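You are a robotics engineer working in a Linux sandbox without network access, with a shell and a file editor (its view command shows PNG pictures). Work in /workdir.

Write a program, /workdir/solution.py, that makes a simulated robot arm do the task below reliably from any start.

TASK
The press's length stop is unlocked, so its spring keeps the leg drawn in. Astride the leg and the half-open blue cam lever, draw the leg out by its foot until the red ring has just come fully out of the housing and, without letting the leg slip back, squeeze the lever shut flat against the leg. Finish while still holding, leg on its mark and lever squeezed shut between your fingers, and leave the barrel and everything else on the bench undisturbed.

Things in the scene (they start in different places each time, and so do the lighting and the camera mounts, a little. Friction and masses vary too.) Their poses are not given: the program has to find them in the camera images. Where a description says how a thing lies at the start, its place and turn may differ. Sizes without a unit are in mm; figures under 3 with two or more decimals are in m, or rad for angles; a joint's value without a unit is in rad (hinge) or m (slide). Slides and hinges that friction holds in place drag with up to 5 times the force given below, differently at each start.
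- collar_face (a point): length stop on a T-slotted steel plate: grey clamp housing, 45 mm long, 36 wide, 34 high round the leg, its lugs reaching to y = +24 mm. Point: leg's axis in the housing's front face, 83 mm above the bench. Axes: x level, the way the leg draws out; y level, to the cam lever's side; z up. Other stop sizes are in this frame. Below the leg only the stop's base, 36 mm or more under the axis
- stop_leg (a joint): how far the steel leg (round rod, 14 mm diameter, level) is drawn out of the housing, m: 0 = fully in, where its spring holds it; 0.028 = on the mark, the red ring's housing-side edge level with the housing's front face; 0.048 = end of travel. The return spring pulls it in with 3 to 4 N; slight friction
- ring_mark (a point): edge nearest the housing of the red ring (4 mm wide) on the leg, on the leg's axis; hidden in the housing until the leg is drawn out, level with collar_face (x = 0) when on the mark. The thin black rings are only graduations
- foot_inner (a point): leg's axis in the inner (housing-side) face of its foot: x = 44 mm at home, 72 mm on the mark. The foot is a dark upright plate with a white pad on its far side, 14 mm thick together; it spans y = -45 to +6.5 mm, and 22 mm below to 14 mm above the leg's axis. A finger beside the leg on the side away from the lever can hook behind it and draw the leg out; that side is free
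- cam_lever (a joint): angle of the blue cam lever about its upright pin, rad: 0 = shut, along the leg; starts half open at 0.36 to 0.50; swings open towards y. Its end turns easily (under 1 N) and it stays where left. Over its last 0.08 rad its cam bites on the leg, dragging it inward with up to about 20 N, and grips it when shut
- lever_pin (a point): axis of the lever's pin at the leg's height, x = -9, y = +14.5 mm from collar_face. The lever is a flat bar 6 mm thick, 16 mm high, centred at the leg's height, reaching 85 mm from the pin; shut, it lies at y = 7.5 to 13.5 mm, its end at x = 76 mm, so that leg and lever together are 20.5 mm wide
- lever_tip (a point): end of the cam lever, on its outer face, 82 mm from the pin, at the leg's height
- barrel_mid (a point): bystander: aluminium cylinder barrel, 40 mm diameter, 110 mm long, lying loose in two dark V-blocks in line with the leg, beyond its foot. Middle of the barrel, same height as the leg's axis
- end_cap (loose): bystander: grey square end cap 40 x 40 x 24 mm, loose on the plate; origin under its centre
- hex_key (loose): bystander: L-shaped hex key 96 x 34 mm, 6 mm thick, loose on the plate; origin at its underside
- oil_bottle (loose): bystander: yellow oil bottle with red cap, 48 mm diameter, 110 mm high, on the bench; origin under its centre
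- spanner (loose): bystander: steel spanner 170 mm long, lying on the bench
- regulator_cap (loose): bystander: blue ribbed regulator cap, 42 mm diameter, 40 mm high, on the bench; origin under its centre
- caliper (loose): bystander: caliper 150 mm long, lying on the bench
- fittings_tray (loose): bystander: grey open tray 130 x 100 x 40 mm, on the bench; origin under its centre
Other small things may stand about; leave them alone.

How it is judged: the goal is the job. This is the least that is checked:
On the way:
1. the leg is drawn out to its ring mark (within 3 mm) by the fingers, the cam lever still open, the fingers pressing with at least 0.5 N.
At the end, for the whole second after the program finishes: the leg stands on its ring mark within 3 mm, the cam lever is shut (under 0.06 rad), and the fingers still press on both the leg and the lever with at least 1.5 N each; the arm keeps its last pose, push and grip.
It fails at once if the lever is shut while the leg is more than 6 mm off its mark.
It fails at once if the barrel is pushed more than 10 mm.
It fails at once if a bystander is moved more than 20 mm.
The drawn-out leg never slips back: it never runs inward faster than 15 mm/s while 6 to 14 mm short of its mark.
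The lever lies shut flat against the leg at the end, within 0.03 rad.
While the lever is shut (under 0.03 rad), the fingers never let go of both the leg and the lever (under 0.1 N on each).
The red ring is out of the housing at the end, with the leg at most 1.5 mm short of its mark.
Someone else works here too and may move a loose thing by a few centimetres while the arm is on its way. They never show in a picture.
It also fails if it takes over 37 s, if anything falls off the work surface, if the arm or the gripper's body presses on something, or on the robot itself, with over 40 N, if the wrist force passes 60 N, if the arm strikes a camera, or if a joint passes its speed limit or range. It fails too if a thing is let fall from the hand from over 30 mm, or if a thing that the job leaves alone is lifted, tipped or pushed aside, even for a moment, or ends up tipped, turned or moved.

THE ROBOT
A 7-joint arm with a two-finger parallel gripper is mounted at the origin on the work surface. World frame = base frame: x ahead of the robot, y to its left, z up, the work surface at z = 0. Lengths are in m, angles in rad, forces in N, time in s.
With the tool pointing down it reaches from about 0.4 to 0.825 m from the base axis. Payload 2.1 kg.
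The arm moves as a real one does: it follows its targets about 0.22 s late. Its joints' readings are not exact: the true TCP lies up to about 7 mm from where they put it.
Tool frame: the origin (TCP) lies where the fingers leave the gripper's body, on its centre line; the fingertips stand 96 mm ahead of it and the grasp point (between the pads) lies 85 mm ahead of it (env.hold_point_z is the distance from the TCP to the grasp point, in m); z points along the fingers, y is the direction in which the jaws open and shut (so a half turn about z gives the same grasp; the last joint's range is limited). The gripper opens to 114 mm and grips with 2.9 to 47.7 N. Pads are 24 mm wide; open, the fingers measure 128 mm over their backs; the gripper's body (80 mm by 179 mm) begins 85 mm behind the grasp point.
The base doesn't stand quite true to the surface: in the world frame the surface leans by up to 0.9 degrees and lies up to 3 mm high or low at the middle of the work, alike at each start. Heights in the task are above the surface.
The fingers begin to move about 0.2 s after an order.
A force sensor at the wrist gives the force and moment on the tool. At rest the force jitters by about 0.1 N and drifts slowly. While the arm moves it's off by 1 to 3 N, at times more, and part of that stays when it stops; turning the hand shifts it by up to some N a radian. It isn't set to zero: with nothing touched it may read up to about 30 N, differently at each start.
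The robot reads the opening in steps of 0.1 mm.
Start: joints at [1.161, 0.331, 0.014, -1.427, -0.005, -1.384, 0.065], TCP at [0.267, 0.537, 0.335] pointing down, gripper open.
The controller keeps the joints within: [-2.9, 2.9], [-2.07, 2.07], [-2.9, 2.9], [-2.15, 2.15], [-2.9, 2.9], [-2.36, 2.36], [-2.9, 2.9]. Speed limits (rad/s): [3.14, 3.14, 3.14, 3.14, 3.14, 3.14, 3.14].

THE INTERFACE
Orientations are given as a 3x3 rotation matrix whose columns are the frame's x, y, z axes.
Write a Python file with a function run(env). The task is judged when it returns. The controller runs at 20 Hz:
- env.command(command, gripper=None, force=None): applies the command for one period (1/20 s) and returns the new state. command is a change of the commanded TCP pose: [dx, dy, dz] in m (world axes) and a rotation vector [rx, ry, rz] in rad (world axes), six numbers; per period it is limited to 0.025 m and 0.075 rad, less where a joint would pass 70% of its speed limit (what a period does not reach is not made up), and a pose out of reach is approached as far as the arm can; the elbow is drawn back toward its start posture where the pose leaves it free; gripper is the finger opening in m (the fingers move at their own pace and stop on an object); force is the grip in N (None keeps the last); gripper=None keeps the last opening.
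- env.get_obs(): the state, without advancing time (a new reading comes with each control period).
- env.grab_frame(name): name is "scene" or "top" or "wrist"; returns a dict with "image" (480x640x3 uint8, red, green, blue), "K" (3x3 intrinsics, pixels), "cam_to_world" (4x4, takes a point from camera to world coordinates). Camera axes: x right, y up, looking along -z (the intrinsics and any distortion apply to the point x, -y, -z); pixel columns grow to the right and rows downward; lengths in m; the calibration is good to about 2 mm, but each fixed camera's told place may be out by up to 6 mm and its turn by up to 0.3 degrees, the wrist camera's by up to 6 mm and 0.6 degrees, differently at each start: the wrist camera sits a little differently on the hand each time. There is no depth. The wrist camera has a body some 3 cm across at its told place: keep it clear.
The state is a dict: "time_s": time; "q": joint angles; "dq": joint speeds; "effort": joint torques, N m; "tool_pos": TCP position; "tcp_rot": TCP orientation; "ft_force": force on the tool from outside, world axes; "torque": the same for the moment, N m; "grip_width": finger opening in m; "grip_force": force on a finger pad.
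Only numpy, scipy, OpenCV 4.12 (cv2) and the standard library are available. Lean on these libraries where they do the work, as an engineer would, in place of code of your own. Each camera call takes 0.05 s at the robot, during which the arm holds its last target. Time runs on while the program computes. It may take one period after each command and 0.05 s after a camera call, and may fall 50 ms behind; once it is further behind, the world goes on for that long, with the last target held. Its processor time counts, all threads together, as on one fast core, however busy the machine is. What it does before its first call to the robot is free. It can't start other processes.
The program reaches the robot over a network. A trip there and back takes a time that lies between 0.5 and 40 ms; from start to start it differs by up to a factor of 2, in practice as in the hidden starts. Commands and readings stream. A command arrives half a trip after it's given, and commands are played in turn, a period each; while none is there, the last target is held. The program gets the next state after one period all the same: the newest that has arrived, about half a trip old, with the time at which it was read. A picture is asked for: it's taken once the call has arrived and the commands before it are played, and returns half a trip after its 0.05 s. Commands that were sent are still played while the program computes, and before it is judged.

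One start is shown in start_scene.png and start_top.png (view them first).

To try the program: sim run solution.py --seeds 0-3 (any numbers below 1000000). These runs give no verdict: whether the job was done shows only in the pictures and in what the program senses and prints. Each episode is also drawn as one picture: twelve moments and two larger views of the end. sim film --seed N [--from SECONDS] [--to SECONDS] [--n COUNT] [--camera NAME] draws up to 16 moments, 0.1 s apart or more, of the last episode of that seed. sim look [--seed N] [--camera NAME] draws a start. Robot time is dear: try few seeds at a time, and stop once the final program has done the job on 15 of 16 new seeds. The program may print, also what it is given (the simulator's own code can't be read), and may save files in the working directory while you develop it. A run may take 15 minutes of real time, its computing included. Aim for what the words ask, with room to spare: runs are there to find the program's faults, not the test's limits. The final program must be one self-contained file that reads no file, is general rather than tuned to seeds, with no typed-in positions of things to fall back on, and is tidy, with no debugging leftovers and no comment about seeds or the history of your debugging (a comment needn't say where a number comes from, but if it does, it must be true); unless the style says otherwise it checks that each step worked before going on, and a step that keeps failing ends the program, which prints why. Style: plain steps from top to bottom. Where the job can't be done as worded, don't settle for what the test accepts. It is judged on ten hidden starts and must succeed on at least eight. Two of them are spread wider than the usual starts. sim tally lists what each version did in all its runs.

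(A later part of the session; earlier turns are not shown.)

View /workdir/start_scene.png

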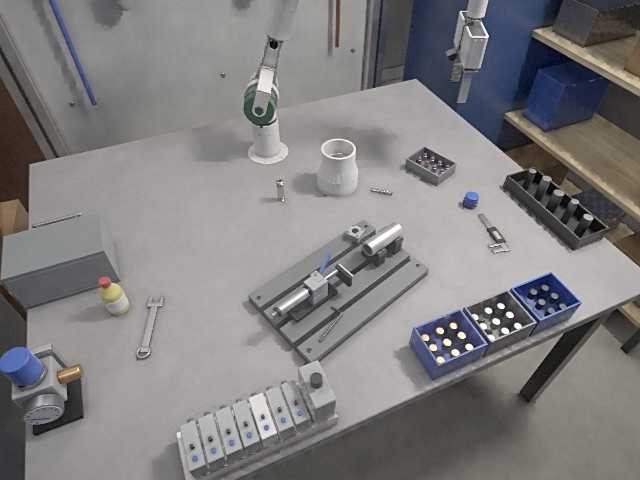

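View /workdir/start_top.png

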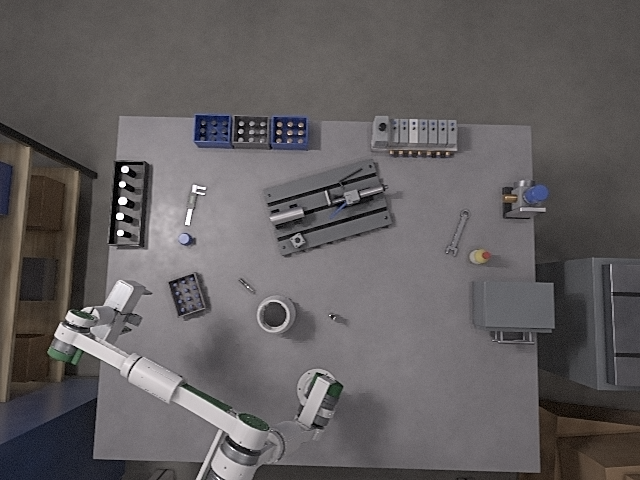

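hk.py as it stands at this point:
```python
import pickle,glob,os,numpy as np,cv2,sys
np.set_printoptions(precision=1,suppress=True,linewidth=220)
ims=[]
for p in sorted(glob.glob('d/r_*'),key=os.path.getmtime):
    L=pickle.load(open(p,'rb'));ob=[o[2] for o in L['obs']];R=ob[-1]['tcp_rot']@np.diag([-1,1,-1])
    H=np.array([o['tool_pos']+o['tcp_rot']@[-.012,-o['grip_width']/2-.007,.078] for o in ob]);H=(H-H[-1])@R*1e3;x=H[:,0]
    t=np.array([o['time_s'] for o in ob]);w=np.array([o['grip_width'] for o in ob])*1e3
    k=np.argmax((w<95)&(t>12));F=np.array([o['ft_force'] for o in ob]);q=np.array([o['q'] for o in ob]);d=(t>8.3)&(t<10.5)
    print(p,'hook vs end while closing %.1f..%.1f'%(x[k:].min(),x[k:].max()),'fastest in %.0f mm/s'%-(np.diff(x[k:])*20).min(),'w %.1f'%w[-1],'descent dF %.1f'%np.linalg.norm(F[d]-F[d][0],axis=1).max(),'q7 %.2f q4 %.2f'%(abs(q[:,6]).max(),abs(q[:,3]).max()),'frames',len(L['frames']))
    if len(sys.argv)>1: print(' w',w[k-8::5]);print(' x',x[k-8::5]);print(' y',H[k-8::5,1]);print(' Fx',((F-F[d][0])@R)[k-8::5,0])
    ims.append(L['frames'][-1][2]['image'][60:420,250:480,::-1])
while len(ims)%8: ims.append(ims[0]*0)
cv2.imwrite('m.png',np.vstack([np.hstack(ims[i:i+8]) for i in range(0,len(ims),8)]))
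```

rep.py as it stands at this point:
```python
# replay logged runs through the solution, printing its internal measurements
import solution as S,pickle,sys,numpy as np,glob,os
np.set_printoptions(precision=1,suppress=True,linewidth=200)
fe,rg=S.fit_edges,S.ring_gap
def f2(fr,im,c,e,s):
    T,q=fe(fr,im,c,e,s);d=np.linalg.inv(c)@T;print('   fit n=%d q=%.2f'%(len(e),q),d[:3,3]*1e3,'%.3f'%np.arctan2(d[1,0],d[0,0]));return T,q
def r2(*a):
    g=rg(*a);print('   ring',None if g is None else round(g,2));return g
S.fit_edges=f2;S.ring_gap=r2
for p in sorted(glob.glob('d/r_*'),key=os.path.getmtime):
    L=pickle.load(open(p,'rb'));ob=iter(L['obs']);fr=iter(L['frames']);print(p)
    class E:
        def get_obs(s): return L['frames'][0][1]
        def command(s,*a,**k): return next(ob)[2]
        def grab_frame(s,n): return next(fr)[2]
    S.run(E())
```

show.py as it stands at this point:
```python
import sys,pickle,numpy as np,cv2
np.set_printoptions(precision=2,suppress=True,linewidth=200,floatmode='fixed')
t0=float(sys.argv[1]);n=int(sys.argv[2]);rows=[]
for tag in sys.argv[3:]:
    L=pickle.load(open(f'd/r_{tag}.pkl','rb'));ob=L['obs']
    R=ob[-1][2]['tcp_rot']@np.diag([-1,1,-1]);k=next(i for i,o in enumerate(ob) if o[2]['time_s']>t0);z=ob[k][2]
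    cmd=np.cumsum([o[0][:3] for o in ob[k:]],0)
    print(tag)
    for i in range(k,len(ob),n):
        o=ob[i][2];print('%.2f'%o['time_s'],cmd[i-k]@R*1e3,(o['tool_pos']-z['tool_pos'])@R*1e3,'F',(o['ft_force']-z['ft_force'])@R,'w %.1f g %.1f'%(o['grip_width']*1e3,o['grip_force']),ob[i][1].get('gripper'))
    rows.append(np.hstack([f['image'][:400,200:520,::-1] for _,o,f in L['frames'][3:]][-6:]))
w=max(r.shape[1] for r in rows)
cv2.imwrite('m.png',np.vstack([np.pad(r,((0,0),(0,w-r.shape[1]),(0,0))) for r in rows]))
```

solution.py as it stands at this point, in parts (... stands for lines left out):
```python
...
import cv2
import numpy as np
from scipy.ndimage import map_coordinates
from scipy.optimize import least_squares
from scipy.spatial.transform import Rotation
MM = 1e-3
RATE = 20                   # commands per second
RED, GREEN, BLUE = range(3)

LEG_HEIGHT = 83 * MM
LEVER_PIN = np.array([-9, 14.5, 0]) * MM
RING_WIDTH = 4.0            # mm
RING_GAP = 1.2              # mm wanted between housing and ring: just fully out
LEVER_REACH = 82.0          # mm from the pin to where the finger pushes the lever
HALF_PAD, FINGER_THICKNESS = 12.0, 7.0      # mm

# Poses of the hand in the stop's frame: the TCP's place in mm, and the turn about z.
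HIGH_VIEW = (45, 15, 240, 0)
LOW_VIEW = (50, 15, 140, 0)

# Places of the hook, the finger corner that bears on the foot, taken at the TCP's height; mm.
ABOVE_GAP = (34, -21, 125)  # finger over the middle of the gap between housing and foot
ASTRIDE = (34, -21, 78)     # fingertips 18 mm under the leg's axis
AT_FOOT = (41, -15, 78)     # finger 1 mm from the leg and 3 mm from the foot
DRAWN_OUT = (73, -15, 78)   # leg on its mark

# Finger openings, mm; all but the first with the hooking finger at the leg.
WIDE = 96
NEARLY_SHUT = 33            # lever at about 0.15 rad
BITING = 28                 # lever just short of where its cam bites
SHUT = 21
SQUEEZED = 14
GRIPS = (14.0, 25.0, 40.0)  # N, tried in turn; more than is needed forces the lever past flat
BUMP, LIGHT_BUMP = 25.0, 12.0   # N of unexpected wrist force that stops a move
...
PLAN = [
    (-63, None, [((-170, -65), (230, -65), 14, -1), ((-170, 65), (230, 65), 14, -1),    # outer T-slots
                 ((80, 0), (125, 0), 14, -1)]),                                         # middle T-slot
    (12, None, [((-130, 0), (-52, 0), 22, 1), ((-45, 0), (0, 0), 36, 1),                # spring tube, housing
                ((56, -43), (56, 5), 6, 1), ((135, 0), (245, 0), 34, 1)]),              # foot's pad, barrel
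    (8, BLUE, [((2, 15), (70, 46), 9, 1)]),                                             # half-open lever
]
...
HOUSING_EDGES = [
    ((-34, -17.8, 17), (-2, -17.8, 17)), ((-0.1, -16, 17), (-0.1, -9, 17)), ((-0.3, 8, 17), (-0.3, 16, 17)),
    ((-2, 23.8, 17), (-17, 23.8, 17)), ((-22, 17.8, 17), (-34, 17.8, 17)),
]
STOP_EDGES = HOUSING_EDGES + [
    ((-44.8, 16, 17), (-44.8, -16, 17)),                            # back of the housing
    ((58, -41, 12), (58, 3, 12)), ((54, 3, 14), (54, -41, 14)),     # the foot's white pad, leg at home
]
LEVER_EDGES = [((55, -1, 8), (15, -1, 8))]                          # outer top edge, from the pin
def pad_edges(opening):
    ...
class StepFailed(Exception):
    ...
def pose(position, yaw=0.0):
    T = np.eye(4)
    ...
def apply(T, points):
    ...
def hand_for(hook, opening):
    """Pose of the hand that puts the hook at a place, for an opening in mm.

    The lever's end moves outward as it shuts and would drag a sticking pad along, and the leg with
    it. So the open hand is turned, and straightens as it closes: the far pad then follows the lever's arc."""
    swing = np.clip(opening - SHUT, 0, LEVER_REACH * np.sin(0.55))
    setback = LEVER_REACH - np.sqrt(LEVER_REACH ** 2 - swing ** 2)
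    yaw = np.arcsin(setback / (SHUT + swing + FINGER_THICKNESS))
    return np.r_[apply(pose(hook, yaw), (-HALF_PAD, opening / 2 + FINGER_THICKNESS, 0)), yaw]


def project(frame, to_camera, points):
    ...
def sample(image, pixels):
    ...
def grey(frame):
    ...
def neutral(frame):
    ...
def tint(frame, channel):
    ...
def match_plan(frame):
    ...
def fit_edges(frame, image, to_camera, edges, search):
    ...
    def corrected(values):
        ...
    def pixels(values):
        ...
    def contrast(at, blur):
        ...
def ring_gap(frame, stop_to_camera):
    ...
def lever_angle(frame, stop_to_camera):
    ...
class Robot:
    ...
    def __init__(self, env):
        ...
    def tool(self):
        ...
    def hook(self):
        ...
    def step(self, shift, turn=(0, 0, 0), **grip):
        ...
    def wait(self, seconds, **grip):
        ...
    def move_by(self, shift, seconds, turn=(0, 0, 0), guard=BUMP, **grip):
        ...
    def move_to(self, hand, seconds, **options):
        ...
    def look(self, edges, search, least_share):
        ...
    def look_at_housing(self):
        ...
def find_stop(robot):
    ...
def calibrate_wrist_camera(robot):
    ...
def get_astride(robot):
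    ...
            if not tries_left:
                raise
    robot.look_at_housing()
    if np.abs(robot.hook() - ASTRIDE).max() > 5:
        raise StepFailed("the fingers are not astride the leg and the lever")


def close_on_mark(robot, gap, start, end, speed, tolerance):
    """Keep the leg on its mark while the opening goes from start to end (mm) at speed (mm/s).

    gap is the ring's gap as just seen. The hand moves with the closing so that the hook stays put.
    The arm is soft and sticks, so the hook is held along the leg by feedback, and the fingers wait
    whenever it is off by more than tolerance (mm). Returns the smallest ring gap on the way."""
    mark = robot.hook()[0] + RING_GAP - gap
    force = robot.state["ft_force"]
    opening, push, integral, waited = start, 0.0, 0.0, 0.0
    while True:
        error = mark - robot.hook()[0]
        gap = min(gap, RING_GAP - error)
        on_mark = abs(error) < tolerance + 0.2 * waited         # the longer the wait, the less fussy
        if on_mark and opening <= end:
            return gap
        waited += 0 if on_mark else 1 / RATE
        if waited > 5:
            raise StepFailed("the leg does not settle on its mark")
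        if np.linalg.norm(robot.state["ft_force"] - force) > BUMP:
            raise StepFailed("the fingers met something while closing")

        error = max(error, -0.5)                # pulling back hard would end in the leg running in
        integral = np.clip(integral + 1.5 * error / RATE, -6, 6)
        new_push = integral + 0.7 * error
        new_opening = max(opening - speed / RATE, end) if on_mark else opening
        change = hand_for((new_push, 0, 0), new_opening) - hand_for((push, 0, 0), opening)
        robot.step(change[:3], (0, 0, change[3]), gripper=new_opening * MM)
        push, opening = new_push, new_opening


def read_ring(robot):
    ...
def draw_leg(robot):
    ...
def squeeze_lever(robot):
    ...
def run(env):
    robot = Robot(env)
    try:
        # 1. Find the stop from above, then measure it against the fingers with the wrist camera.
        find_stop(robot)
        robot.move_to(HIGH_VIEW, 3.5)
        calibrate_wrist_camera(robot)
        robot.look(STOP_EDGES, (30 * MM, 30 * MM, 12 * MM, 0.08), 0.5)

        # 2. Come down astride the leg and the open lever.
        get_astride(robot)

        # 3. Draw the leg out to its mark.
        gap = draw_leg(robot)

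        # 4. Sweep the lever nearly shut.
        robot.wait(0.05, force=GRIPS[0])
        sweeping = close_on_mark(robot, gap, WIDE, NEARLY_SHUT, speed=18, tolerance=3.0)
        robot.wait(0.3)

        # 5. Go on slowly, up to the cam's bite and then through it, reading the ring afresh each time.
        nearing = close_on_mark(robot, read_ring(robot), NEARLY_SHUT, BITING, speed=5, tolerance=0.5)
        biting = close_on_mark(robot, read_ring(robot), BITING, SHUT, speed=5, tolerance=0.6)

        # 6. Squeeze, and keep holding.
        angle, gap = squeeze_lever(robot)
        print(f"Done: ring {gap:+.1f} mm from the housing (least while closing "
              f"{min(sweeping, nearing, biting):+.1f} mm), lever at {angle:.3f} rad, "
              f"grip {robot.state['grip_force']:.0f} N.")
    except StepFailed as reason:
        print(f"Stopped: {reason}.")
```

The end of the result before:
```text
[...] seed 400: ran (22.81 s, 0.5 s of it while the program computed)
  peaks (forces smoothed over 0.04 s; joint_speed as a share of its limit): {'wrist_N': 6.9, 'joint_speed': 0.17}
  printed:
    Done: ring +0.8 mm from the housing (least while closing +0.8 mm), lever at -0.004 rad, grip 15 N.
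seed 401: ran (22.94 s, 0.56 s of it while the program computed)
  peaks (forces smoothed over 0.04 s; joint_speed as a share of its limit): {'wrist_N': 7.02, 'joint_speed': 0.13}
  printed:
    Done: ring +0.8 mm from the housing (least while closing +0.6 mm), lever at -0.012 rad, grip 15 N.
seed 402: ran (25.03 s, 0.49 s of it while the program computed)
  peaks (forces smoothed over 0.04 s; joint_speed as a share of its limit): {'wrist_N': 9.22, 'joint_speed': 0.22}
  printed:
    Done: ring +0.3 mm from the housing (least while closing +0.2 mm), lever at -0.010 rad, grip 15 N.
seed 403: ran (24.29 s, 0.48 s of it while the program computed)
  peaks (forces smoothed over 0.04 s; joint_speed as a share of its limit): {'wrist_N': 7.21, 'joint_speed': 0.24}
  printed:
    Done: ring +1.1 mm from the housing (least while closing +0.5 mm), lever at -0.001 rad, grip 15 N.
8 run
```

```bash
cd /workdir; sim film --seed 108 --from 8 --to 23 --n 16 --camera wrist; ls -t pics | head -12
```

```text
picture: /workdir/pics/part_1_108.png
part_1_108.png
film_33_403.png
film_33_402.png
film_33_401.png
film_33_400.png
film_33_336.png
film_33_326.png
film_33_115.png
film_33_108.png
look_74.png
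look_73.png
look_72.png
```

View /workdir/pics/part_1_108.png

View /workdir/pics/film_33_108.png

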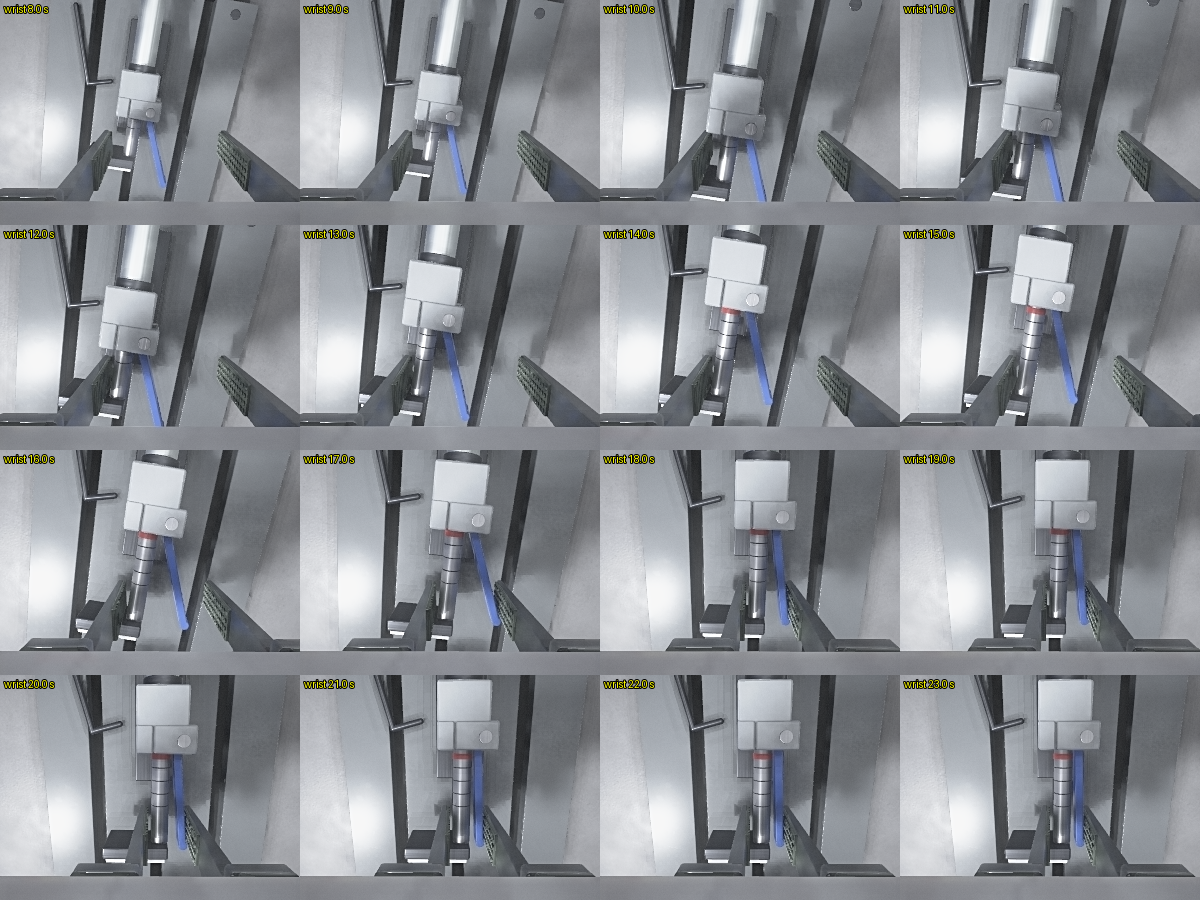

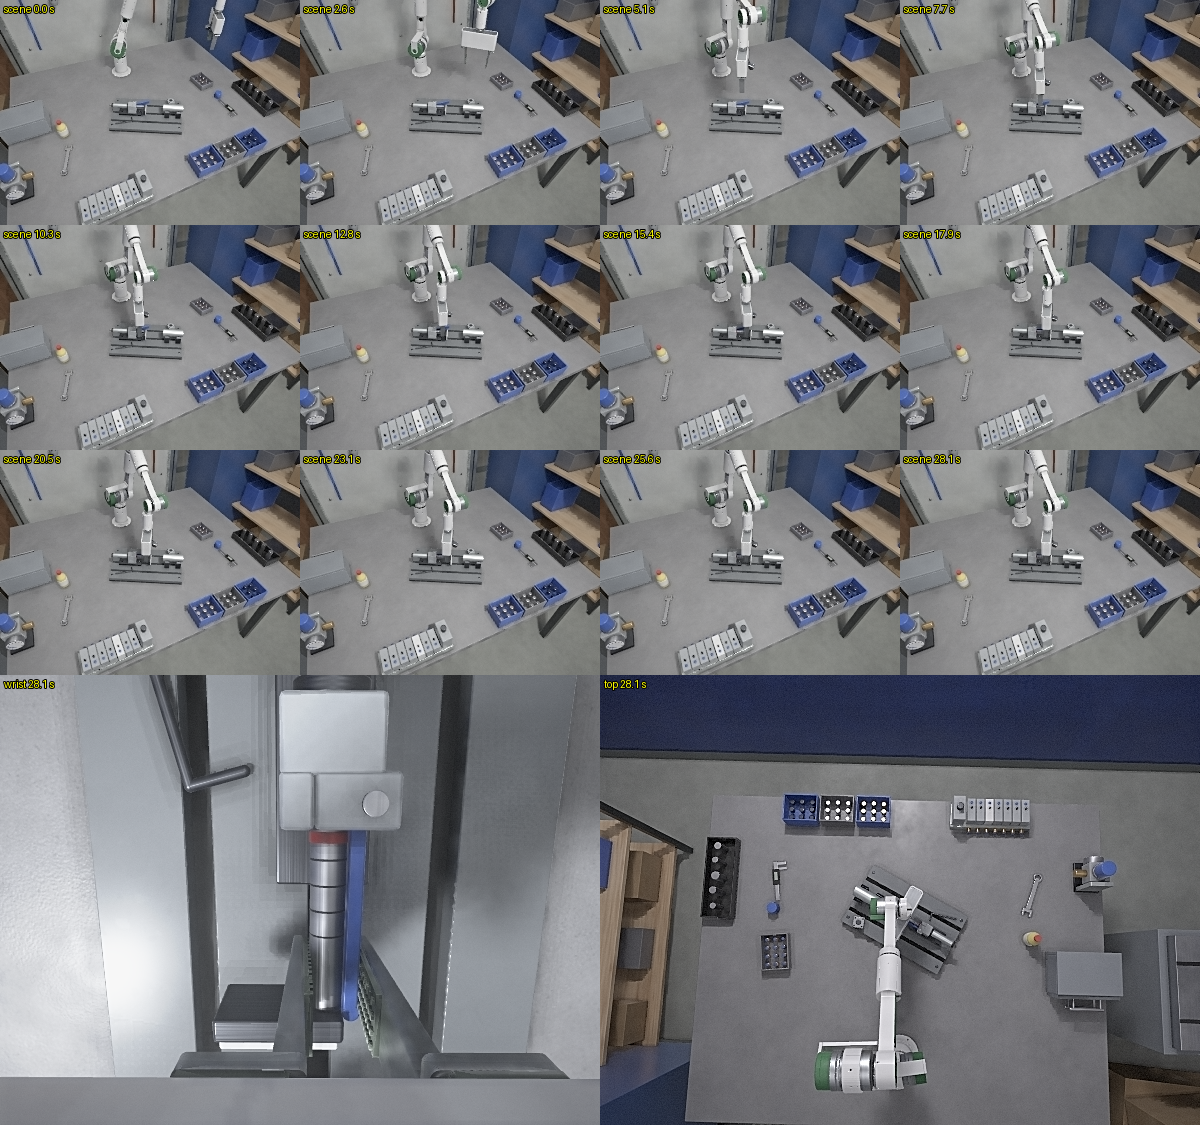

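```bash
cd /workdir; rm d/r_*; cat solution.py wrap.txt > dev.py; sim run dev.py --seeds 108,326 | grep -v drawn; python3 hk.py; python3 rep.py | grep ring; python3 show.py 17.4 3 $(ls -tr d/r_* | grep -o '[0-9]*')
```

```text
seed 108: ran (23.51 s, 0.71 s of it while the program computed)
  peaks (forces smoothed over 0.04 s; joint_speed as a share of its limit): {'wrist_N': 9.04, 'joint_speed': 0.28}
  printed:
    Done: ring +1.9 mm from the housing (least while closing +0.5 mm), lever at -0.012 rad, grip 15 N.
    log 23272
seed 326: ran (25.97 s, 0.69 s of it while the program computed)
  peaks (forces smoothed over 0.04 s; joint_speed as a share of its limit): {'wrist_N': 8.03, 'joint_speed': 0.16}
  printed:
    Done: ring +1.7 mm from the housing (least while closing +0.2 mm), lever at 0.003 rad, grip 15 N.
    log 56987
2 run
d/r_23272.pkl hook vs end while closing -1.4..0.0 fastest in 5 mm/s w 19.2 descent dF 1.0 q7 2.08 q4 2.04 frames 9
d/r_56987.pkl hook vs end while closing -1.6..1.0 fastest in 4 mm/s w 19.2 descent dF 0.7 q7 1.23 q4 2.03 frames 9
   ring 0.6
   ring 0.6
   ring 0.5
   ring 1.9
Done: ring +1.9 mm from the housing (least while closing +0.5 mm), lever at -0.012 rad, grip 15 N.
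   ring 1.3
   ring 1.1
   ring 0.3
   ring 1.7
Done: ring +1.7 mm from the housing (least while closing +0.2 mm), lever at 0.003 rad, grip 15 N.
23272
17.43 [ 0.16 -0.40  0.00] [0.00 0.00 0.00] F [0.00 0.00 0.00] w 47.1 g 2.1 0.042899999999999834
17.58 [ 0.54 -1.59  0.01] [ 0.47 -1.12 -0.02] F [-0.49 -0.37 -0.13] w 44.4 g 2.3 0.04019999999999984
17.73 [ 0.91 -2.81  0.01] [ 0.89 -2.29 -0.02] F [-1.19 -0.22 -0.23] w 41.8 g 2.4 0.037499999999999846
17.88 [ 1.23 -4.03  0.02] [ 1.21 -3.52 -0.01] F [-0.66 -0.38 -0.07] w 39.1 g 2.1 0.03479999999999985
18.03 [ 1.46 -4.86  0.02] [ 1.29 -4.77  0.04] F [-0.24 -0.00 -0.32] w 36.3 g 2.1 None
18.18 [ 1.46 -4.86  0.02] [ 1.50 -5.94  0.02] F [-0.64 -0.61 -1.13] w 33.7 g 2.4 None
18.40 [ 1.93 -4.87  0.02] [ 1.60 -6.28 -0.01] F [-1.36 -0.72 -0.41] w 33.0 g 2.5 0.033
18.55 [ 2.03 -4.87  0.02] [ 1.66 -6.30 -0.01] F [-1.60 -0.35  0.16] w 33.0 g 2.6 0.033
18.70 [ 2.16 -5.10  0.02] [ 1.68 -6.34 -0.02] F [-1.75  0.07  0.83] w 33.0 g 2.7 0.0325
18.85 [ 2.30 -5.45  0.02] [ 1.75 -6.45 -0.02] F [-1.99  0.21  1.15] w 32.8 g 2.7 0.03175
19.00 [ 2.46 -5.80  0.02] [ 1.80 -6.73  0.01] F [-1.92 -0.12  0.58] w 32.1 g 2.7 0.031
19.15 [ 2.61 -6.15  0.03] [ 1.81 -7.03  0.01] F [-1.89 -0.49 -0.60] w 31.4 g 2.7 0.03025
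19.30 [ 2.76 -6.50  0.03] [ 1.87 -7.38  0.01] F [-1.96 -0.42 -0.56] w 30.7 g 2.7 0.029500000000000002
19.45 [ 2.92 -6.86  0.03] [ 1.93 -7.72 -0.02] F [-2.07 -0.30 -0.46] w 30.0 g 2.7 0.02875
19.60 [ 3.06 -7.21  0.03] [ 1.98 -8.10  0.01] F [-2.15 -0.51 -0.16] w 29.2 g 2.7 0.028
19.82 [ 3.70 -7.22  0.03] [ 2.06 -8.58  0.02] F [-2.49 -0.57 -0.14] w 28.1 g 2.8 0.028
19.97 [ 3.68 -7.45  0.03] [ 2.48 -8.64  0.03] F [-2.36 -0.50 -0.30] w 27.9 g 2.7 0.0275
20.12 [ 3.20 -7.81  0.03] [ 3.18 -8.71  0.03] F [-1.61 -0.45 -0.48] w 27.8 g 2.6 0.02675
20.27 [ 2.98 -8.16  0.03] [ 3.23 -9.01  0.03] F [-1.48 -0.63 -0.98] w 27.2 g 2.4 0.026000000000000002
20.42 [ 2.91 -8.52  0.03] [ 3.25 -9.36  0.05] F [-1.18 -1.14 -1.33] w 26.4 g 2.3 0.02525
20.57 [ 2.83 -8.88  0.04] [ 3.26 -9.71  0.02] F [-1.16 -0.94 -0.98] w 25.7 g 2.3 0.0245
20.72 [ 2.75 -9.25  0.04] [  3.25 -10.06   0.01] F [-1.07 -0.80 -0.86] w 24.9 g 2.3 0.02375
20.87 [ 2.66 -9.61  0.04] [  3.27 -10.42   0.02] F [-1.07 -0.82 -0.89] w 24.1 g 2.3 0.023
21.02 [ 2.58 -9.98  0.04] [  3.28 -10.78   0.01] F [-1.09 -0.92 -1.02] w 23.5 g 2.3 0.02225
21.17 [  2.50 -10.35   0.04] [  3.23 -11.04   0.01] F [-1.23 -0.93 -0.80] w 22.7 g 4.2 0.021500000000000002
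21.32 [  2.44 -10.60   0.04] [  3.24 -10.89  -0.06] F [-1.20  0.06 -0.07] w 22.1 g 4.6 0.014
21.47 [  2.44 -10.60   0.04] [  3.30 -10.71  -0.13] F [-1.37  0.77  0.48] w 21.3 g 5.0 0.014
21.62 [  2.44 -10.60   0.04] [  3.27 -10.97  -0.16] F [-1.09  0.18 -0.49] w 19.2 g 14.7 0.014
21.77 [  2.44 -10.60   0.04] [  3.28 -10.98  -0.19] F [-1.33  0.71  1.22] w 19.2 g 14.9 0.014
21.92 [  2.44 -10.60   0.04] [  3.30 -11.03  -0.19] F [-1.44  1.32  2.36] w 19.2 g 15.1 0.014
22.07 [  2.44 -10.60   0.04] [  3.32 -11.04  -0.23] F [-1.45  1.54  3.58] w 19.2 g 15.2 0.014
56987
17.45 [ 0.09 -0.40  0.00] [0.00 0.00 0.00] F [0.00 0.00 0.00] w 46.2 g 2.1 0.041999999999999836
17.60 [ 0.39 -1.60  0.00] [ 0.35 -1.19  0.01] F [-0.02 -0.04 -0.14] w 43.6 g 2.1 0.03929999999999984
17.75 [ 0.67 -2.81  0.01] [ 0.65 -2.41  0.03] F [ 0.04 -0.17  0.05] w 40.9 g 2.1 0.03659999999999985
17.90 [ 0.92 -4.04  0.01] [ 0.94 -3.67  0.02] F [ 0.49 -0.24 -0.14] w 38.2 g 2.1 0.03389999999999985
18.05 [ 0.96 -4.46  0.01] [ 1.16 -4.87  0.00] F [-0.34 -0.32 -0.20] w 35.4 g 2.2 None
18.20 [ 0.96 -4.46  0.01] [ 1.28 -5.82 -0.00] F [-0.07 -1.09 -0.98] w 33.3 g 2.1 None
18.42 [ 1.21 -4.69  0.01] [ 1.14 -5.89  0.04] F [ 0.47 -1.79 -2.06] w 33.0 g 2.0 0.0325
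18.57 [ 1.43 -5.03  0.01] [ 1.06 -5.88  0.03] F [ 0.70 -2.24 -2.77] w 32.9 g 2.0 0.03175
18.72 [ 1.60 -5.38  0.01] [ 1.12 -6.19  0.10] F [ 0.63 -2.46 -3.07] w 32.1 g 2.0 0.031
18.87 [ 1.78 -5.73  0.01] [ 1.09 -6.53  0.18] F [ 0.90 -2.94 -3.29] w 31.5 g 2.0 0.03025
19.02 [ 2.06 -5.73  0.01] [ 0.88 -6.83  0.17] F [ 0.76 -2.61 -3.74] w 30.7 g 2.0 0.03025
19.17 [ 2.41 -5.73  0.01] [ 0.74 -6.99  0.21] F [ 0.78 -2.69 -3.54] w 30.2 g 2.0 0.03025
19.32 [ 2.69 -5.73  0.01] [ 0.67 -6.99  0.20] F [ 0.87 -2.56 -3.73] w 30.2 g 1.9 0.03025
19.47 [ 2.92 -5.73  0.01] [ 0.71 -7.02  0.25] F [ 0.34 -2.62 -3.88] w 30.2 g 2.1 0.03025
19.62 [ 3.09 -5.74  0.01] [ 0.82 -7.06  0.26] F [-0.56 -3.01 -3.89] w 30.2 g 2.5 0.03025
19.77 [ 3.14 -5.74  0.01] [ 0.99 -7.08  0.24] F [-1.25 -2.91 -3.96] w 30.2 g 2.7 0.03025
19.92 [ 3.25 -5.85  0.01] [ 1.03 -7.10  0.24] F [-1.38 -2.84 -3.66] w 30.2 g 2.7 0.03
20.07 [ 3.43 -6.20  0.01] [ 1.03 -7.09  0.25] F [-1.48 -2.69 -3.67] w 30.2 g 2.8 0.02925
20.22 [ 3.64 -6.56  0.01] [ 1.10 -7.32  0.25] F [-1.74 -3.26 -4.24] w 29.7 g 2.8 0.0285
20.43 [ 4.39 -6.80  0.01] [ 1.22 -7.72  0.32] F [-2.24 -4.10 -4.51] w 28.7 g 2.9 0.028
20.58 [ 4.55 -6.80  0.01] [ 1.28 -7.95  0.36] F [-2.37 -4.47 -4.74] w 28.1 g 3.0 0.028
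20.73 [ 4.71 -6.80  0.01] [ 1.32 -7.99  0.34] F [-2.58 -4.29 -4.70] w 28.1 g 3.0 0.028
20.88 [ 4.90 -6.80  0.01] [ 1.36 -8.02  0.36] F [-2.72 -4.02 -4.53] w 28.1 g 3.1 0.028
21.03 [ 5.02 -6.80  0.01] [ 1.79 -8.03  0.34] F [-1.94 -3.82 -3.51] w 28.1 g 2.8 0.028
21.18 [ 4.47 -7.15  0.02] [ 2.30 -8.11  0.34] F [-1.25 -2.68 -2.37] w 28.1 g 2.6 0.02725
21.33 [ 4.43 -7.51  0.02] [ 2.38 -8.23  0.33] F [-1.32 -2.84 -2.46] w 27.7 g 2.6 0.0265
21.48 [ 4.23 -7.87  0.02] [ 2.65 -8.54  0.35] F [-1.44 -3.34 -3.76] w 26.9 g 2.6 0.025750000000000002
21.63 [ 4.07 -8.23  0.02] [ 2.89 -8.86  0.40] F [-1.29 -3.41 -4.73] w 26.2 g 2.6 0.025
21.78 [ 3.96 -8.35  0.02] [ 3.03 -9.17  0.60] F [-0.98 -3.32 -5.03] w 25.4 g 2.6 0.02475
21.93 [ 3.85 -8.35  0.02] [ 3.22 -9.49  0.73] F [-1.12 -3.37 -4.68] w 24.9 g 2.6 0.02475
22.08 [ 3.74 -8.35  0.02] [ 3.25 -9.57  0.72] F [-1.31 -3.12 -4.41] w 24.8 g 2.6 0.02475
22.23 [ 3.62 -8.35  0.02] [ 3.35 -9.58  0.74] F [-1.29 -3.02 -4.21] w 24.8 g 2.6 0.02475
22.38 [ 3.51 -8.35  0.02] [ 3.40 -9.61  0.75] F [-1.22 -2.81 -4.27] w 24.8 g 2.6 0.02475
22.53 [ 3.40 -8.35  0.02] [ 3.37 -9.60  0.72] F [-1.07 -2.74 -4.06] w 24.8 g 2.5 0.02475
22.68 [ 3.29 -8.35  0.02] [ 3.31 -9.61  0.73] F [-0.77 -2.87 -3.55] w 24.8 g 2.4 0.02475
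22.83 [ 3.17 -8.35  0.02] [ 3.26 -9.63  0.68] F [-0.02 -2.60 -2.53] w 24.8 g 2.1 0.02475
22.98 [ 3.06 -8.35  0.02] [ 3.16 -9.63  0.64] F [ 0.49 -2.40 -1.56] w 24.8 g 2.0 0.02475
23.13 [ 2.97 -8.71  0.02] [ 3.07 -9.64  0.62] F [ 1.18 -2.50 -0.73] w 24.8 g 2.0 0.024
23.28 [ 2.87 -9.08  0.02] [ 3.00 -9.81  0.59] F [ 1.44 -2.63 -0.31] w 24.4 g 2.0 0.02325
23.43 [ 2.77 -9.44  0.02] [  2.59 -10.14   0.59] F [ 1.28 -2.31  0.18] w 23.7 g 2.0 0.0225
23.58 [ 3.02 -9.82  0.02] [  2.36 -10.45   0.55] F [ 1.63 -2.46  0.91] w 23.0 g 3.0 0.021750000000000002
23.73 [  3.02 -10.19   0.02] [  2.37 -10.30   0.44] F [ 1.42 -2.51  0.74] w 22.2 g 3.3 0.021
23.88 [  3.02 -10.19   0.02] [  2.36 -10.09   0.39] F [ 1.13 -2.34  0.76] w 21.5 g 3.4 0.014
24.03 [  3.02 -10.19   0.02] [  2.30 -10.43   0.33] F [ 0.96 -2.57  1.15] w 19.2 g 14.9 0.014
24.18 [  3.02 -10.19   0.02] [  2.29 -10.45   0.32] F [ 1.43 -1.70  1.65] w 19.2 g 14.8 0.014
24.33 [  3.02 -10.19   0.02] [  2.29 -10.47   0.30] F [ 1.62 -0.78  2.67] w 19.2 g 14.9 0.014
24.48 [  3.02 -10.19   0.02] [  2.30 -10.51   0.31] F [1.96 0.09 3.61] w 19.2 g 15.1 0.014
```

```bash
cd /workdir; python3 - <<'E'
s=open('solution.py').read()
def R(a,b):
    global s
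    assert s.count(a)==1,a
    s=s.replace(a,b)
R("RING_GAP = 1.2 ","RING_GAP = 1.1 ")
R("speed, tolerance):","speed, tolerance, slack=0.0):")
R('''whenever it is off by more than tolerance (mm). Returns the smallest ring gap on the way."""''','''whenever it is off by more than tolerance (mm). Errors within slack (mm) are left alone, as a
    nearly still arm corrects in jumps. Returns the smallest ring gap on the way."""''')
R('''        error = max(error, -0.5)                # pulling back hard would end in the leg running in
        integral = np.clip(integral + 1.5 * error / RATE, -6, 6)
        new_push = integral + 0.7 * error
''','''        excess = max(error - np.clip(error, -slack, slack), -0.5)      # pulling back hard lets the leg run in
        integral = np.clip(integral + 1.5 * excess / RATE, -6, 6)
        new_push = integral + 0.7 * excess
''')
R("BITING, speed=5, tolerance=0.5)","BITING, speed=5, tolerance=1.2, slack=0.9)")
R("SHUT, speed=5, tolerance=0.6)","SHUT, speed=5, tolerance=1.2, slack=0.9)")
R("LEVER_REACH * np.sin(0.55))","LEVER_REACH * np.sin(0.55))     # no lever starts further open")
open('solution.py','w').write(s)
E
sim run solution.py --seeds 108,326,500-505 | grep -v "drawn\|printed"
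```

```text
seed 108: ran (22.87 s, 0.53 s of it while the program computed)
  peaks (forces smoothed over 0.04 s; joint_speed as a share of its limit): {'wrist_N': 10.78, 'joint_speed': 0.28}
    Done: ring -0.1 mm from the housing (least while closing +0.1 mm), lever at -0.007 rad, grip 15 N.
seed 326: ran (24.89 s, 0.54 s of it while the program computed)
  peaks (forces smoothed over 0.04 s; joint_speed as a share of its limit): {'wrist_N': 6.36, 'joint_speed': 0.16}
    Done: ring +0.4 mm from the housing (least while closing -0.5 mm), lever at 0.005 rad, grip 15 N.
seed 500: ran (22.79 s, 0.47 s of it while the program computed)
  peaks (forces smoothed over 0.04 s; joint_speed as a share of its limit): {'wrist_N': 8.82, 'joint_speed': 0.25}
    Done: ring +0.1 mm from the housing (least while closing +0.2 mm), lever at -0.001 rad, grip 15 N.
seed 501: ran (23.59 s, 0.53 s of it while the program computed)
  peaks (forces smoothed over 0.04 s; joint_speed as a share of its limit): {'wrist_N': 6.9, 'joint_speed': 0.21}
    Done: ring -0.2 mm from the housing (least while closing -0.4 mm), lever at 0.004 rad, grip 15 N.
seed 502: ran (23.57 s, 0.52 s of it while the program computed)
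  peaks (forces smoothed over 0.04 s; joint_speed as a share of its limit): {'wrist_N': 6.43, 'joint_speed': 0.19}
    Done: ring +0.2 mm from the housing (least while closing +0.1 mm), lever at -0.002 rad, grip 15 N.
seed 503: ran (22.86 s, 0.5 s of it while the program computed)
  peaks (forces smoothed over 0.04 s; joint_speed as a share of its limit): {'wrist_N': 6.66, 'joint_speed': 0.19}
    Done: ring +0.6 mm from the housing (least while closing +0.1 mm), lever at -0.005 rad, grip 15 N.
seed 504: ran (22.86 s, 0.52 s of it while the program computed)
  peaks (forces smoothed over 0.04 s; joint_speed as a share of its limit): {'wrist_N': 6.61, 'joint_speed': 0.14}
    Done: ring +0.6 mm from the housing (least while closing +0.6 mm), lever at -0.018 rad, grip 15 N.
seed 505: ran (22.85 s, 0.53 s of it while the program computed)
  peaks (forces smoothed over 0.04 s; joint_speed as a share of its limit): {'wrist_N': 7.01, 'joint_speed': 0.13}
    Done: ring +0.5 mm from the housing (least while closing +0.4 mm), lever at 0.002 rad, grip 15 N.
8 run
```

```bash
cd /workdir; sed -i 's/^RING_GAP = 1.1 .*/RING_GAP = 1.4              # mm aimed at between housing and ring; the leg gives a little as the lever shuts/; s/tolerance=1.2, slack=0.9/tolerance=1.1, slack=0.6/; s/DRAWN_OUT = (73, -15, 78)   #/DRAWN_OUT = (73.5, -15, 78) #/' solution.py; sed -i 's/DRAWN_OUT = (73.5, -15, 78) #/DRAWN_OUT = (73.5, -15, 78)  #/' solution.py; sed -n 14,42p solution.py; sim run solution.py --seeds 600-607 | grep -v "drawn\|printed"
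```

```text
RATE = 20                   # commands per second
RED, GREEN, BLUE = range(3)

LEG_HEIGHT = 83 * MM
LEVER_PIN = np.array([-9, 14.5, 0]) * MM
RING_WIDTH = 4.0            # mm
RING_GAP = 1.4              # mm aimed at between housing and ring; the leg gives a little as the lever shuts
LEVER_REACH = 82.0          # mm from the pin to where the finger pushes the lever
HALF_PAD, FINGER_THICKNESS = 12.0, 7.0      # mm

# Poses of the hand in the stop's frame: the TCP's place in mm, and the turn about z.
HIGH_VIEW = (45, 15, 240, 0)
LOW_VIEW = (50, 15, 140, 0)

# Places of the hook, the finger corner that bears on the foot, taken at the TCP's height; mm.
ABOVE_GAP = (34, -21, 125)  # finger over the middle of the gap between housing and foot
ASTRIDE = (34, -21, 78)     # fingertips 18 mm under the leg's axis
AT_FOOT = (41, -15, 78)     # finger 1 mm from the leg and 3 mm from the foot
DRAWN_OUT = (73.5, -15, 78)  # leg on its mark

# Finger openings, mm; all but the first with the hooking finger at the leg.
WIDE = 96
NEARLY_SHUT = 33            # lever at about 0.15 rad
BITING = 28                 # lever just short of where its cam bites
SHUT = 21
SQUEEZED = 14

GRIPS = (14.0, 25.0, 40.0)  # N, tried in turn; more than is needed forces the lever past flat
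BUMP, LIGHT_BUMP = 25.0, 12.0   # N of unexpected wrist force that stops a move
seed 600: ran (23.21 s, 0.55 s of it while the program computed)
  peaks (forces smoothed over 0.04 s; joint_speed as a share of its limit): {'wrist_N': 8.44, 'joint_speed': 0.2}
    Done: ring +0.3 mm from the housing (least while closing +0.2 mm), lever at -0.008 rad, grip 16 N.
seed 601: ran (22.84 s, 0.52 s of it while the program computed)
  peaks (forces smoothed over 0.04 s; joint_speed as a share of its limit): {'wrist_N': 6.06, 'joint_speed': 0.18}
    Done: ring +1.0 mm from the housing (least while closing +0.2 mm), lever at -0.005 rad, grip 15 N.
seed 602: ran (22.92 s, 0.56 s of it while the program computed)
  peaks (forces smoothed over 0.04 s; joint_speed as a share of its limit): {'wrist_N': 9.23, 'joint_speed': 0.29}
    Done: ring +0.6 mm from the housing (least while closing +0.7 mm), lever at -0.004 rad, grip 15 N.
seed 603: ran (22.82 s, 0.51 s of it while the program computed)
  peaks (forces smoothed over 0.04 s; joint_speed as a share of its limit): {'wrist_N': 7.28, 'joint_speed': 0.26}
    Done: ring +0.9 mm from the housing (least while closing +0.9 mm), lever at -0.006 rad, grip 15 N.
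seed 604: ran (22.82 s, 0.49 s of it while the program computed)
  peaks (forces smoothed over 0.04 s; joint_speed as a share of its limit): {'wrist_N': 6.19, 'joint_speed': 0.17}
    Done: ring +0.5 mm from the housing (least while closing +0.5 mm), lever at -0.006 rad, grip 15 N.
seed 605: ran (22.86 s, 0.51 s of it while the program computed)
  peaks (forces smoothed over 0.04 s; joint_speed as a share of its limit): {'wrist_N': 6.18, 'joint_speed': 0.2}
    Done: ring +1.0 mm from the housing (least while closing +0.8 mm), lever at -0.005 rad, grip 15 N.
seed 606: ran (22.92 s, 0.57 s of it while the program computed)
  peaks (forces smoothed over 0.04 s; joint_speed as a share of its limit): {'wrist_N': 6.01, 'joint_speed': 0.16}
    Done: ring +1.0 mm from the housing (least while closing +0.8 mm), lever at -0.017 rad, grip 15 N.
seed 607: ran (23.07 s, 0.57 s of it while the program computed)
  peaks (forces smoothed over 0.04 s; joint_speed as a share of its limit): {'wrist_N': 14.28, 'joint_speed': 0.32}
    Done: ring +0.3 mm from the housing (least while closing +0.3 mm), lever at 0.004 rad, grip 16 N.
8 run
```

```bash
cd /workdir; sim run solution.py --seeds 608-615 | grep -v "drawn\|printed"; python3 - <<'E'
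import cv2,glob,os,numpy as np
ims=[cv2.imread(max(glob.glob(f'pics/film_*_{s}.png'),key=os.path.getmtime))[675:1125,200:440] for s in range(600,616)]
cv2.imwrite('m.png',np.vstack([np.hstack(ims[:8]),np.hstack(ims[8:])]))
E
cp $(ls -t pics/film_*_607.png | head -1) m1.png; sim tally
```

View /workdir/m.png

View /workdir/m1.png

```text
seed 608: ran (24.74 s, 0.53 s of it while the program computed)
  peaks (forces smoothed over 0.04 s; joint_speed as a share of its limit): {'wrist_N': 6.8, 'joint_speed': 0.24}
    Done: ring +2.3 mm from the housing (least while closing +0.9 mm), lever at -0.004 rad, grip 15 N.
seed 609: ran (22.8 s, 0.5 s of it while the program computed)
  peaks (forces smoothed over 0.04 s; joint_speed as a share of its limit): {'wrist_N': 6.1, 'joint_speed': 0.22}
    Done: ring +1.2 mm from the housing (least while closing +0.8 mm), lever at -0.001 rad, grip 14 N.
seed 610: ran (24.76 s, 0.53 s of it while the program computed)
  peaks (forces smoothed over 0.04 s; joint_speed as a share of its limit): {'wrist_N': 7.61, 'joint_speed': 0.29}
    Done: ring +1.4 mm from the housing (least while closing -0.4 mm), lever at -0.006 rad, grip 15 N.
seed 611: ran (22.86 s, 0.52 s of it while the program computed)
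  peaks (forces smoothed over 0.04 s; joint_speed as a share of its limit): {'wrist_N': 9.0, 'joint_speed': 0.3}
    Done: ring +0.3 mm from the housing (least while closing +0.6 mm), lever at -0.002 rad, grip 15 N.
seed 612: ran (22.82 s, 0.5 s of it while the program computed)
  peaks (forces smoothed over 0.04 s; joint_speed as a share of its limit): {'wrist_N': 6.61, 'joint_speed': 0.22}
    Done: ring +1.6 mm from the housing (least while closing +0.7 mm), lever at -0.006 rad, grip 15 N.
seed 613: ran (22.81 s, 0.49 s of it while the program computed)
  peaks (forces smoothed over 0.04 s; joint_speed as a share of its limit): {'wrist_N': 7.6, 'joint_speed': 0.25}
    Done: ring +0.4 mm from the housing (least while closing +0.7 mm), lever at -0.007 rad, grip 15 N.
seed 614: ran (22.76 s, 0.43 s of it while the program computed)
  peaks (forces smoothed over 0.04 s; joint_speed as a share of its limit): {'wrist_N': 6.52, 'joint_speed': 0.16}
    Done: ring +0.6 mm from the housing (least while closing +0.7 mm), lever at -0.013 rad, grip 14 N.
seed 615: ran (23.75 s, 0.44 s of it while the program computed)
  peaks (forces smoothed over 0.04 s; joint_speed as a share of its limit): {'wrist_N': 6.31, 'joint_speed': 0.18}
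    Done: ring +2.0 mm from the housing (least while closing +0.5 mm), lever at -0.007 rad, grip 15 N.
8 run
version 1, e0.py: 1 runs, on seeds 0; peak wrist force 0 N, highest fall 0 mm, largest shift of a thing to be left alone 0 mm
version 2, e1.py: 3 runs, on seeds 0-2; peak wrist force 1 N, highest fall 0 mm, largest shift of a thing to be left alone 0 mm
version 3, dev.py: 2 runs, on seeds 3-4; peak wrist force 7 N, highest fall 0 mm, largest shift of a thing to be left alone 0 mm
version 4, dev.py: 4 runs, on seeds 5-8; peak wrist force 10 N, highest fall 0 mm, largest shift of a thing to be left alone 0 mm
version 5, dev.py: 3 runs, on seeds 5,7,9; peak wrist force 10 N, highest fall 0 mm, largest shift of a thing to be left alone 0 mm
version 6, dev.py: 3 runs, on seeds 5,7,9; peak wrist force 10 N, highest fall 0 mm, largest shift of a thing to be left alone 0 mm
version 7, dev.py: 6 runs, on seeds 200-205; peak wrist force 11 N, highest fall 0 mm, largest shift of a thing to be left alone 0 mm
version 8, dev.py: 3 runs, on seeds 5,201,204; peak wrist force 11 N, highest fall 0 mm, largest shift of a thing to be left alone 0 mm
version 9, solution.py: 8 runs, on seeds 108,115,326,336,400-403; peak wrist force 9 N, highest fall 0 mm, largest shift of a thing to be left alone 0 mm
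version 10, dev.py: 2 runs, on seeds 108,326; peak wrist force 9 N, highest fall 0 mm, largest shift of a thing to be left alone 0 mm
version 11, solution.py: 8 runs, on seeds 108,326,500-505; peak wrist force 11 N, highest fall 0 mm, largest shift of a thing to be left alone 0 mm
version 12, solution.py as it stands: 16 runs, on seeds 600-615; peak wrist force 14 N, highest fall 0 mm, largest shift of a thing to be left alone 0 mm
```

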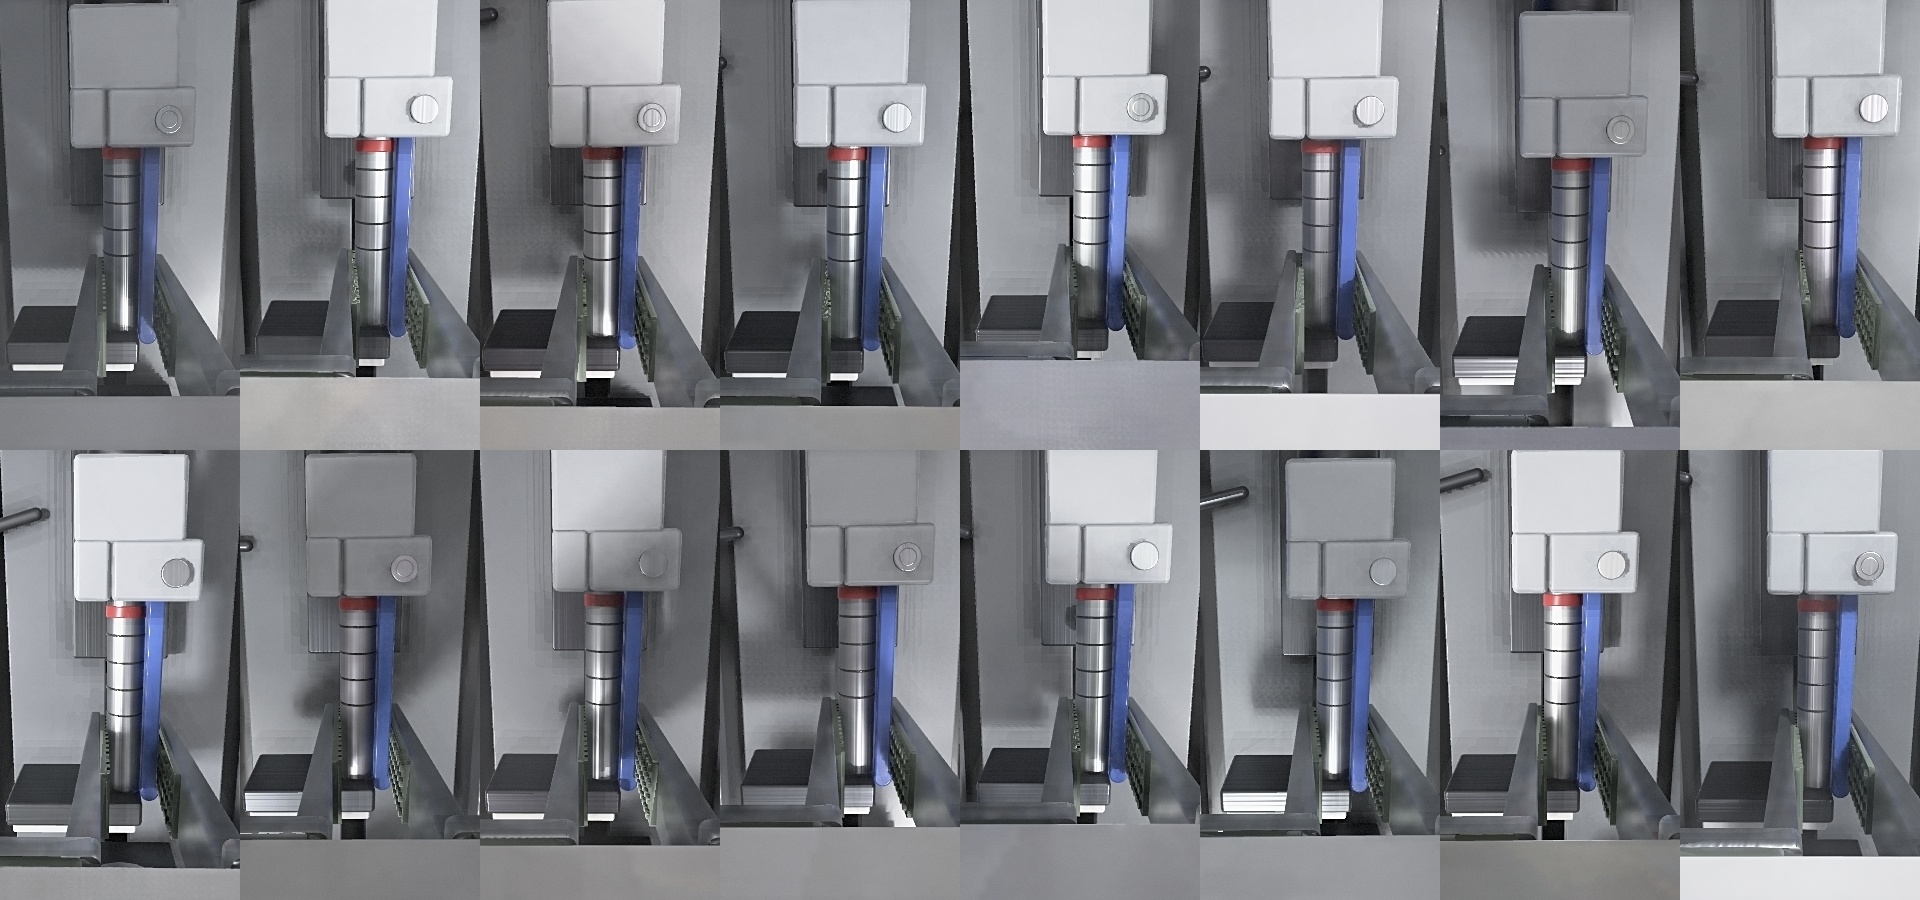

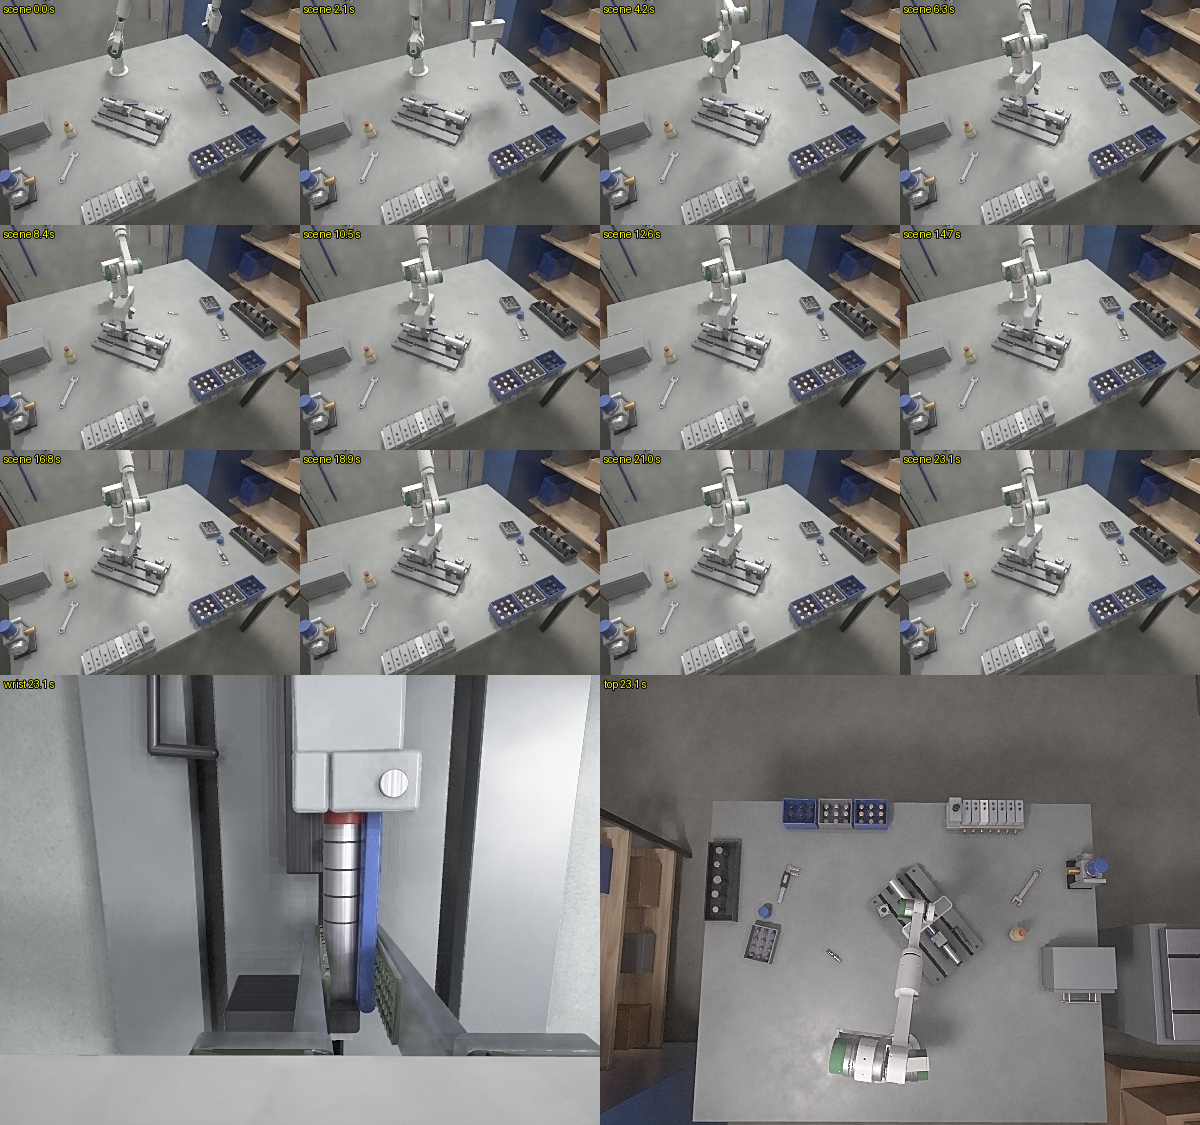

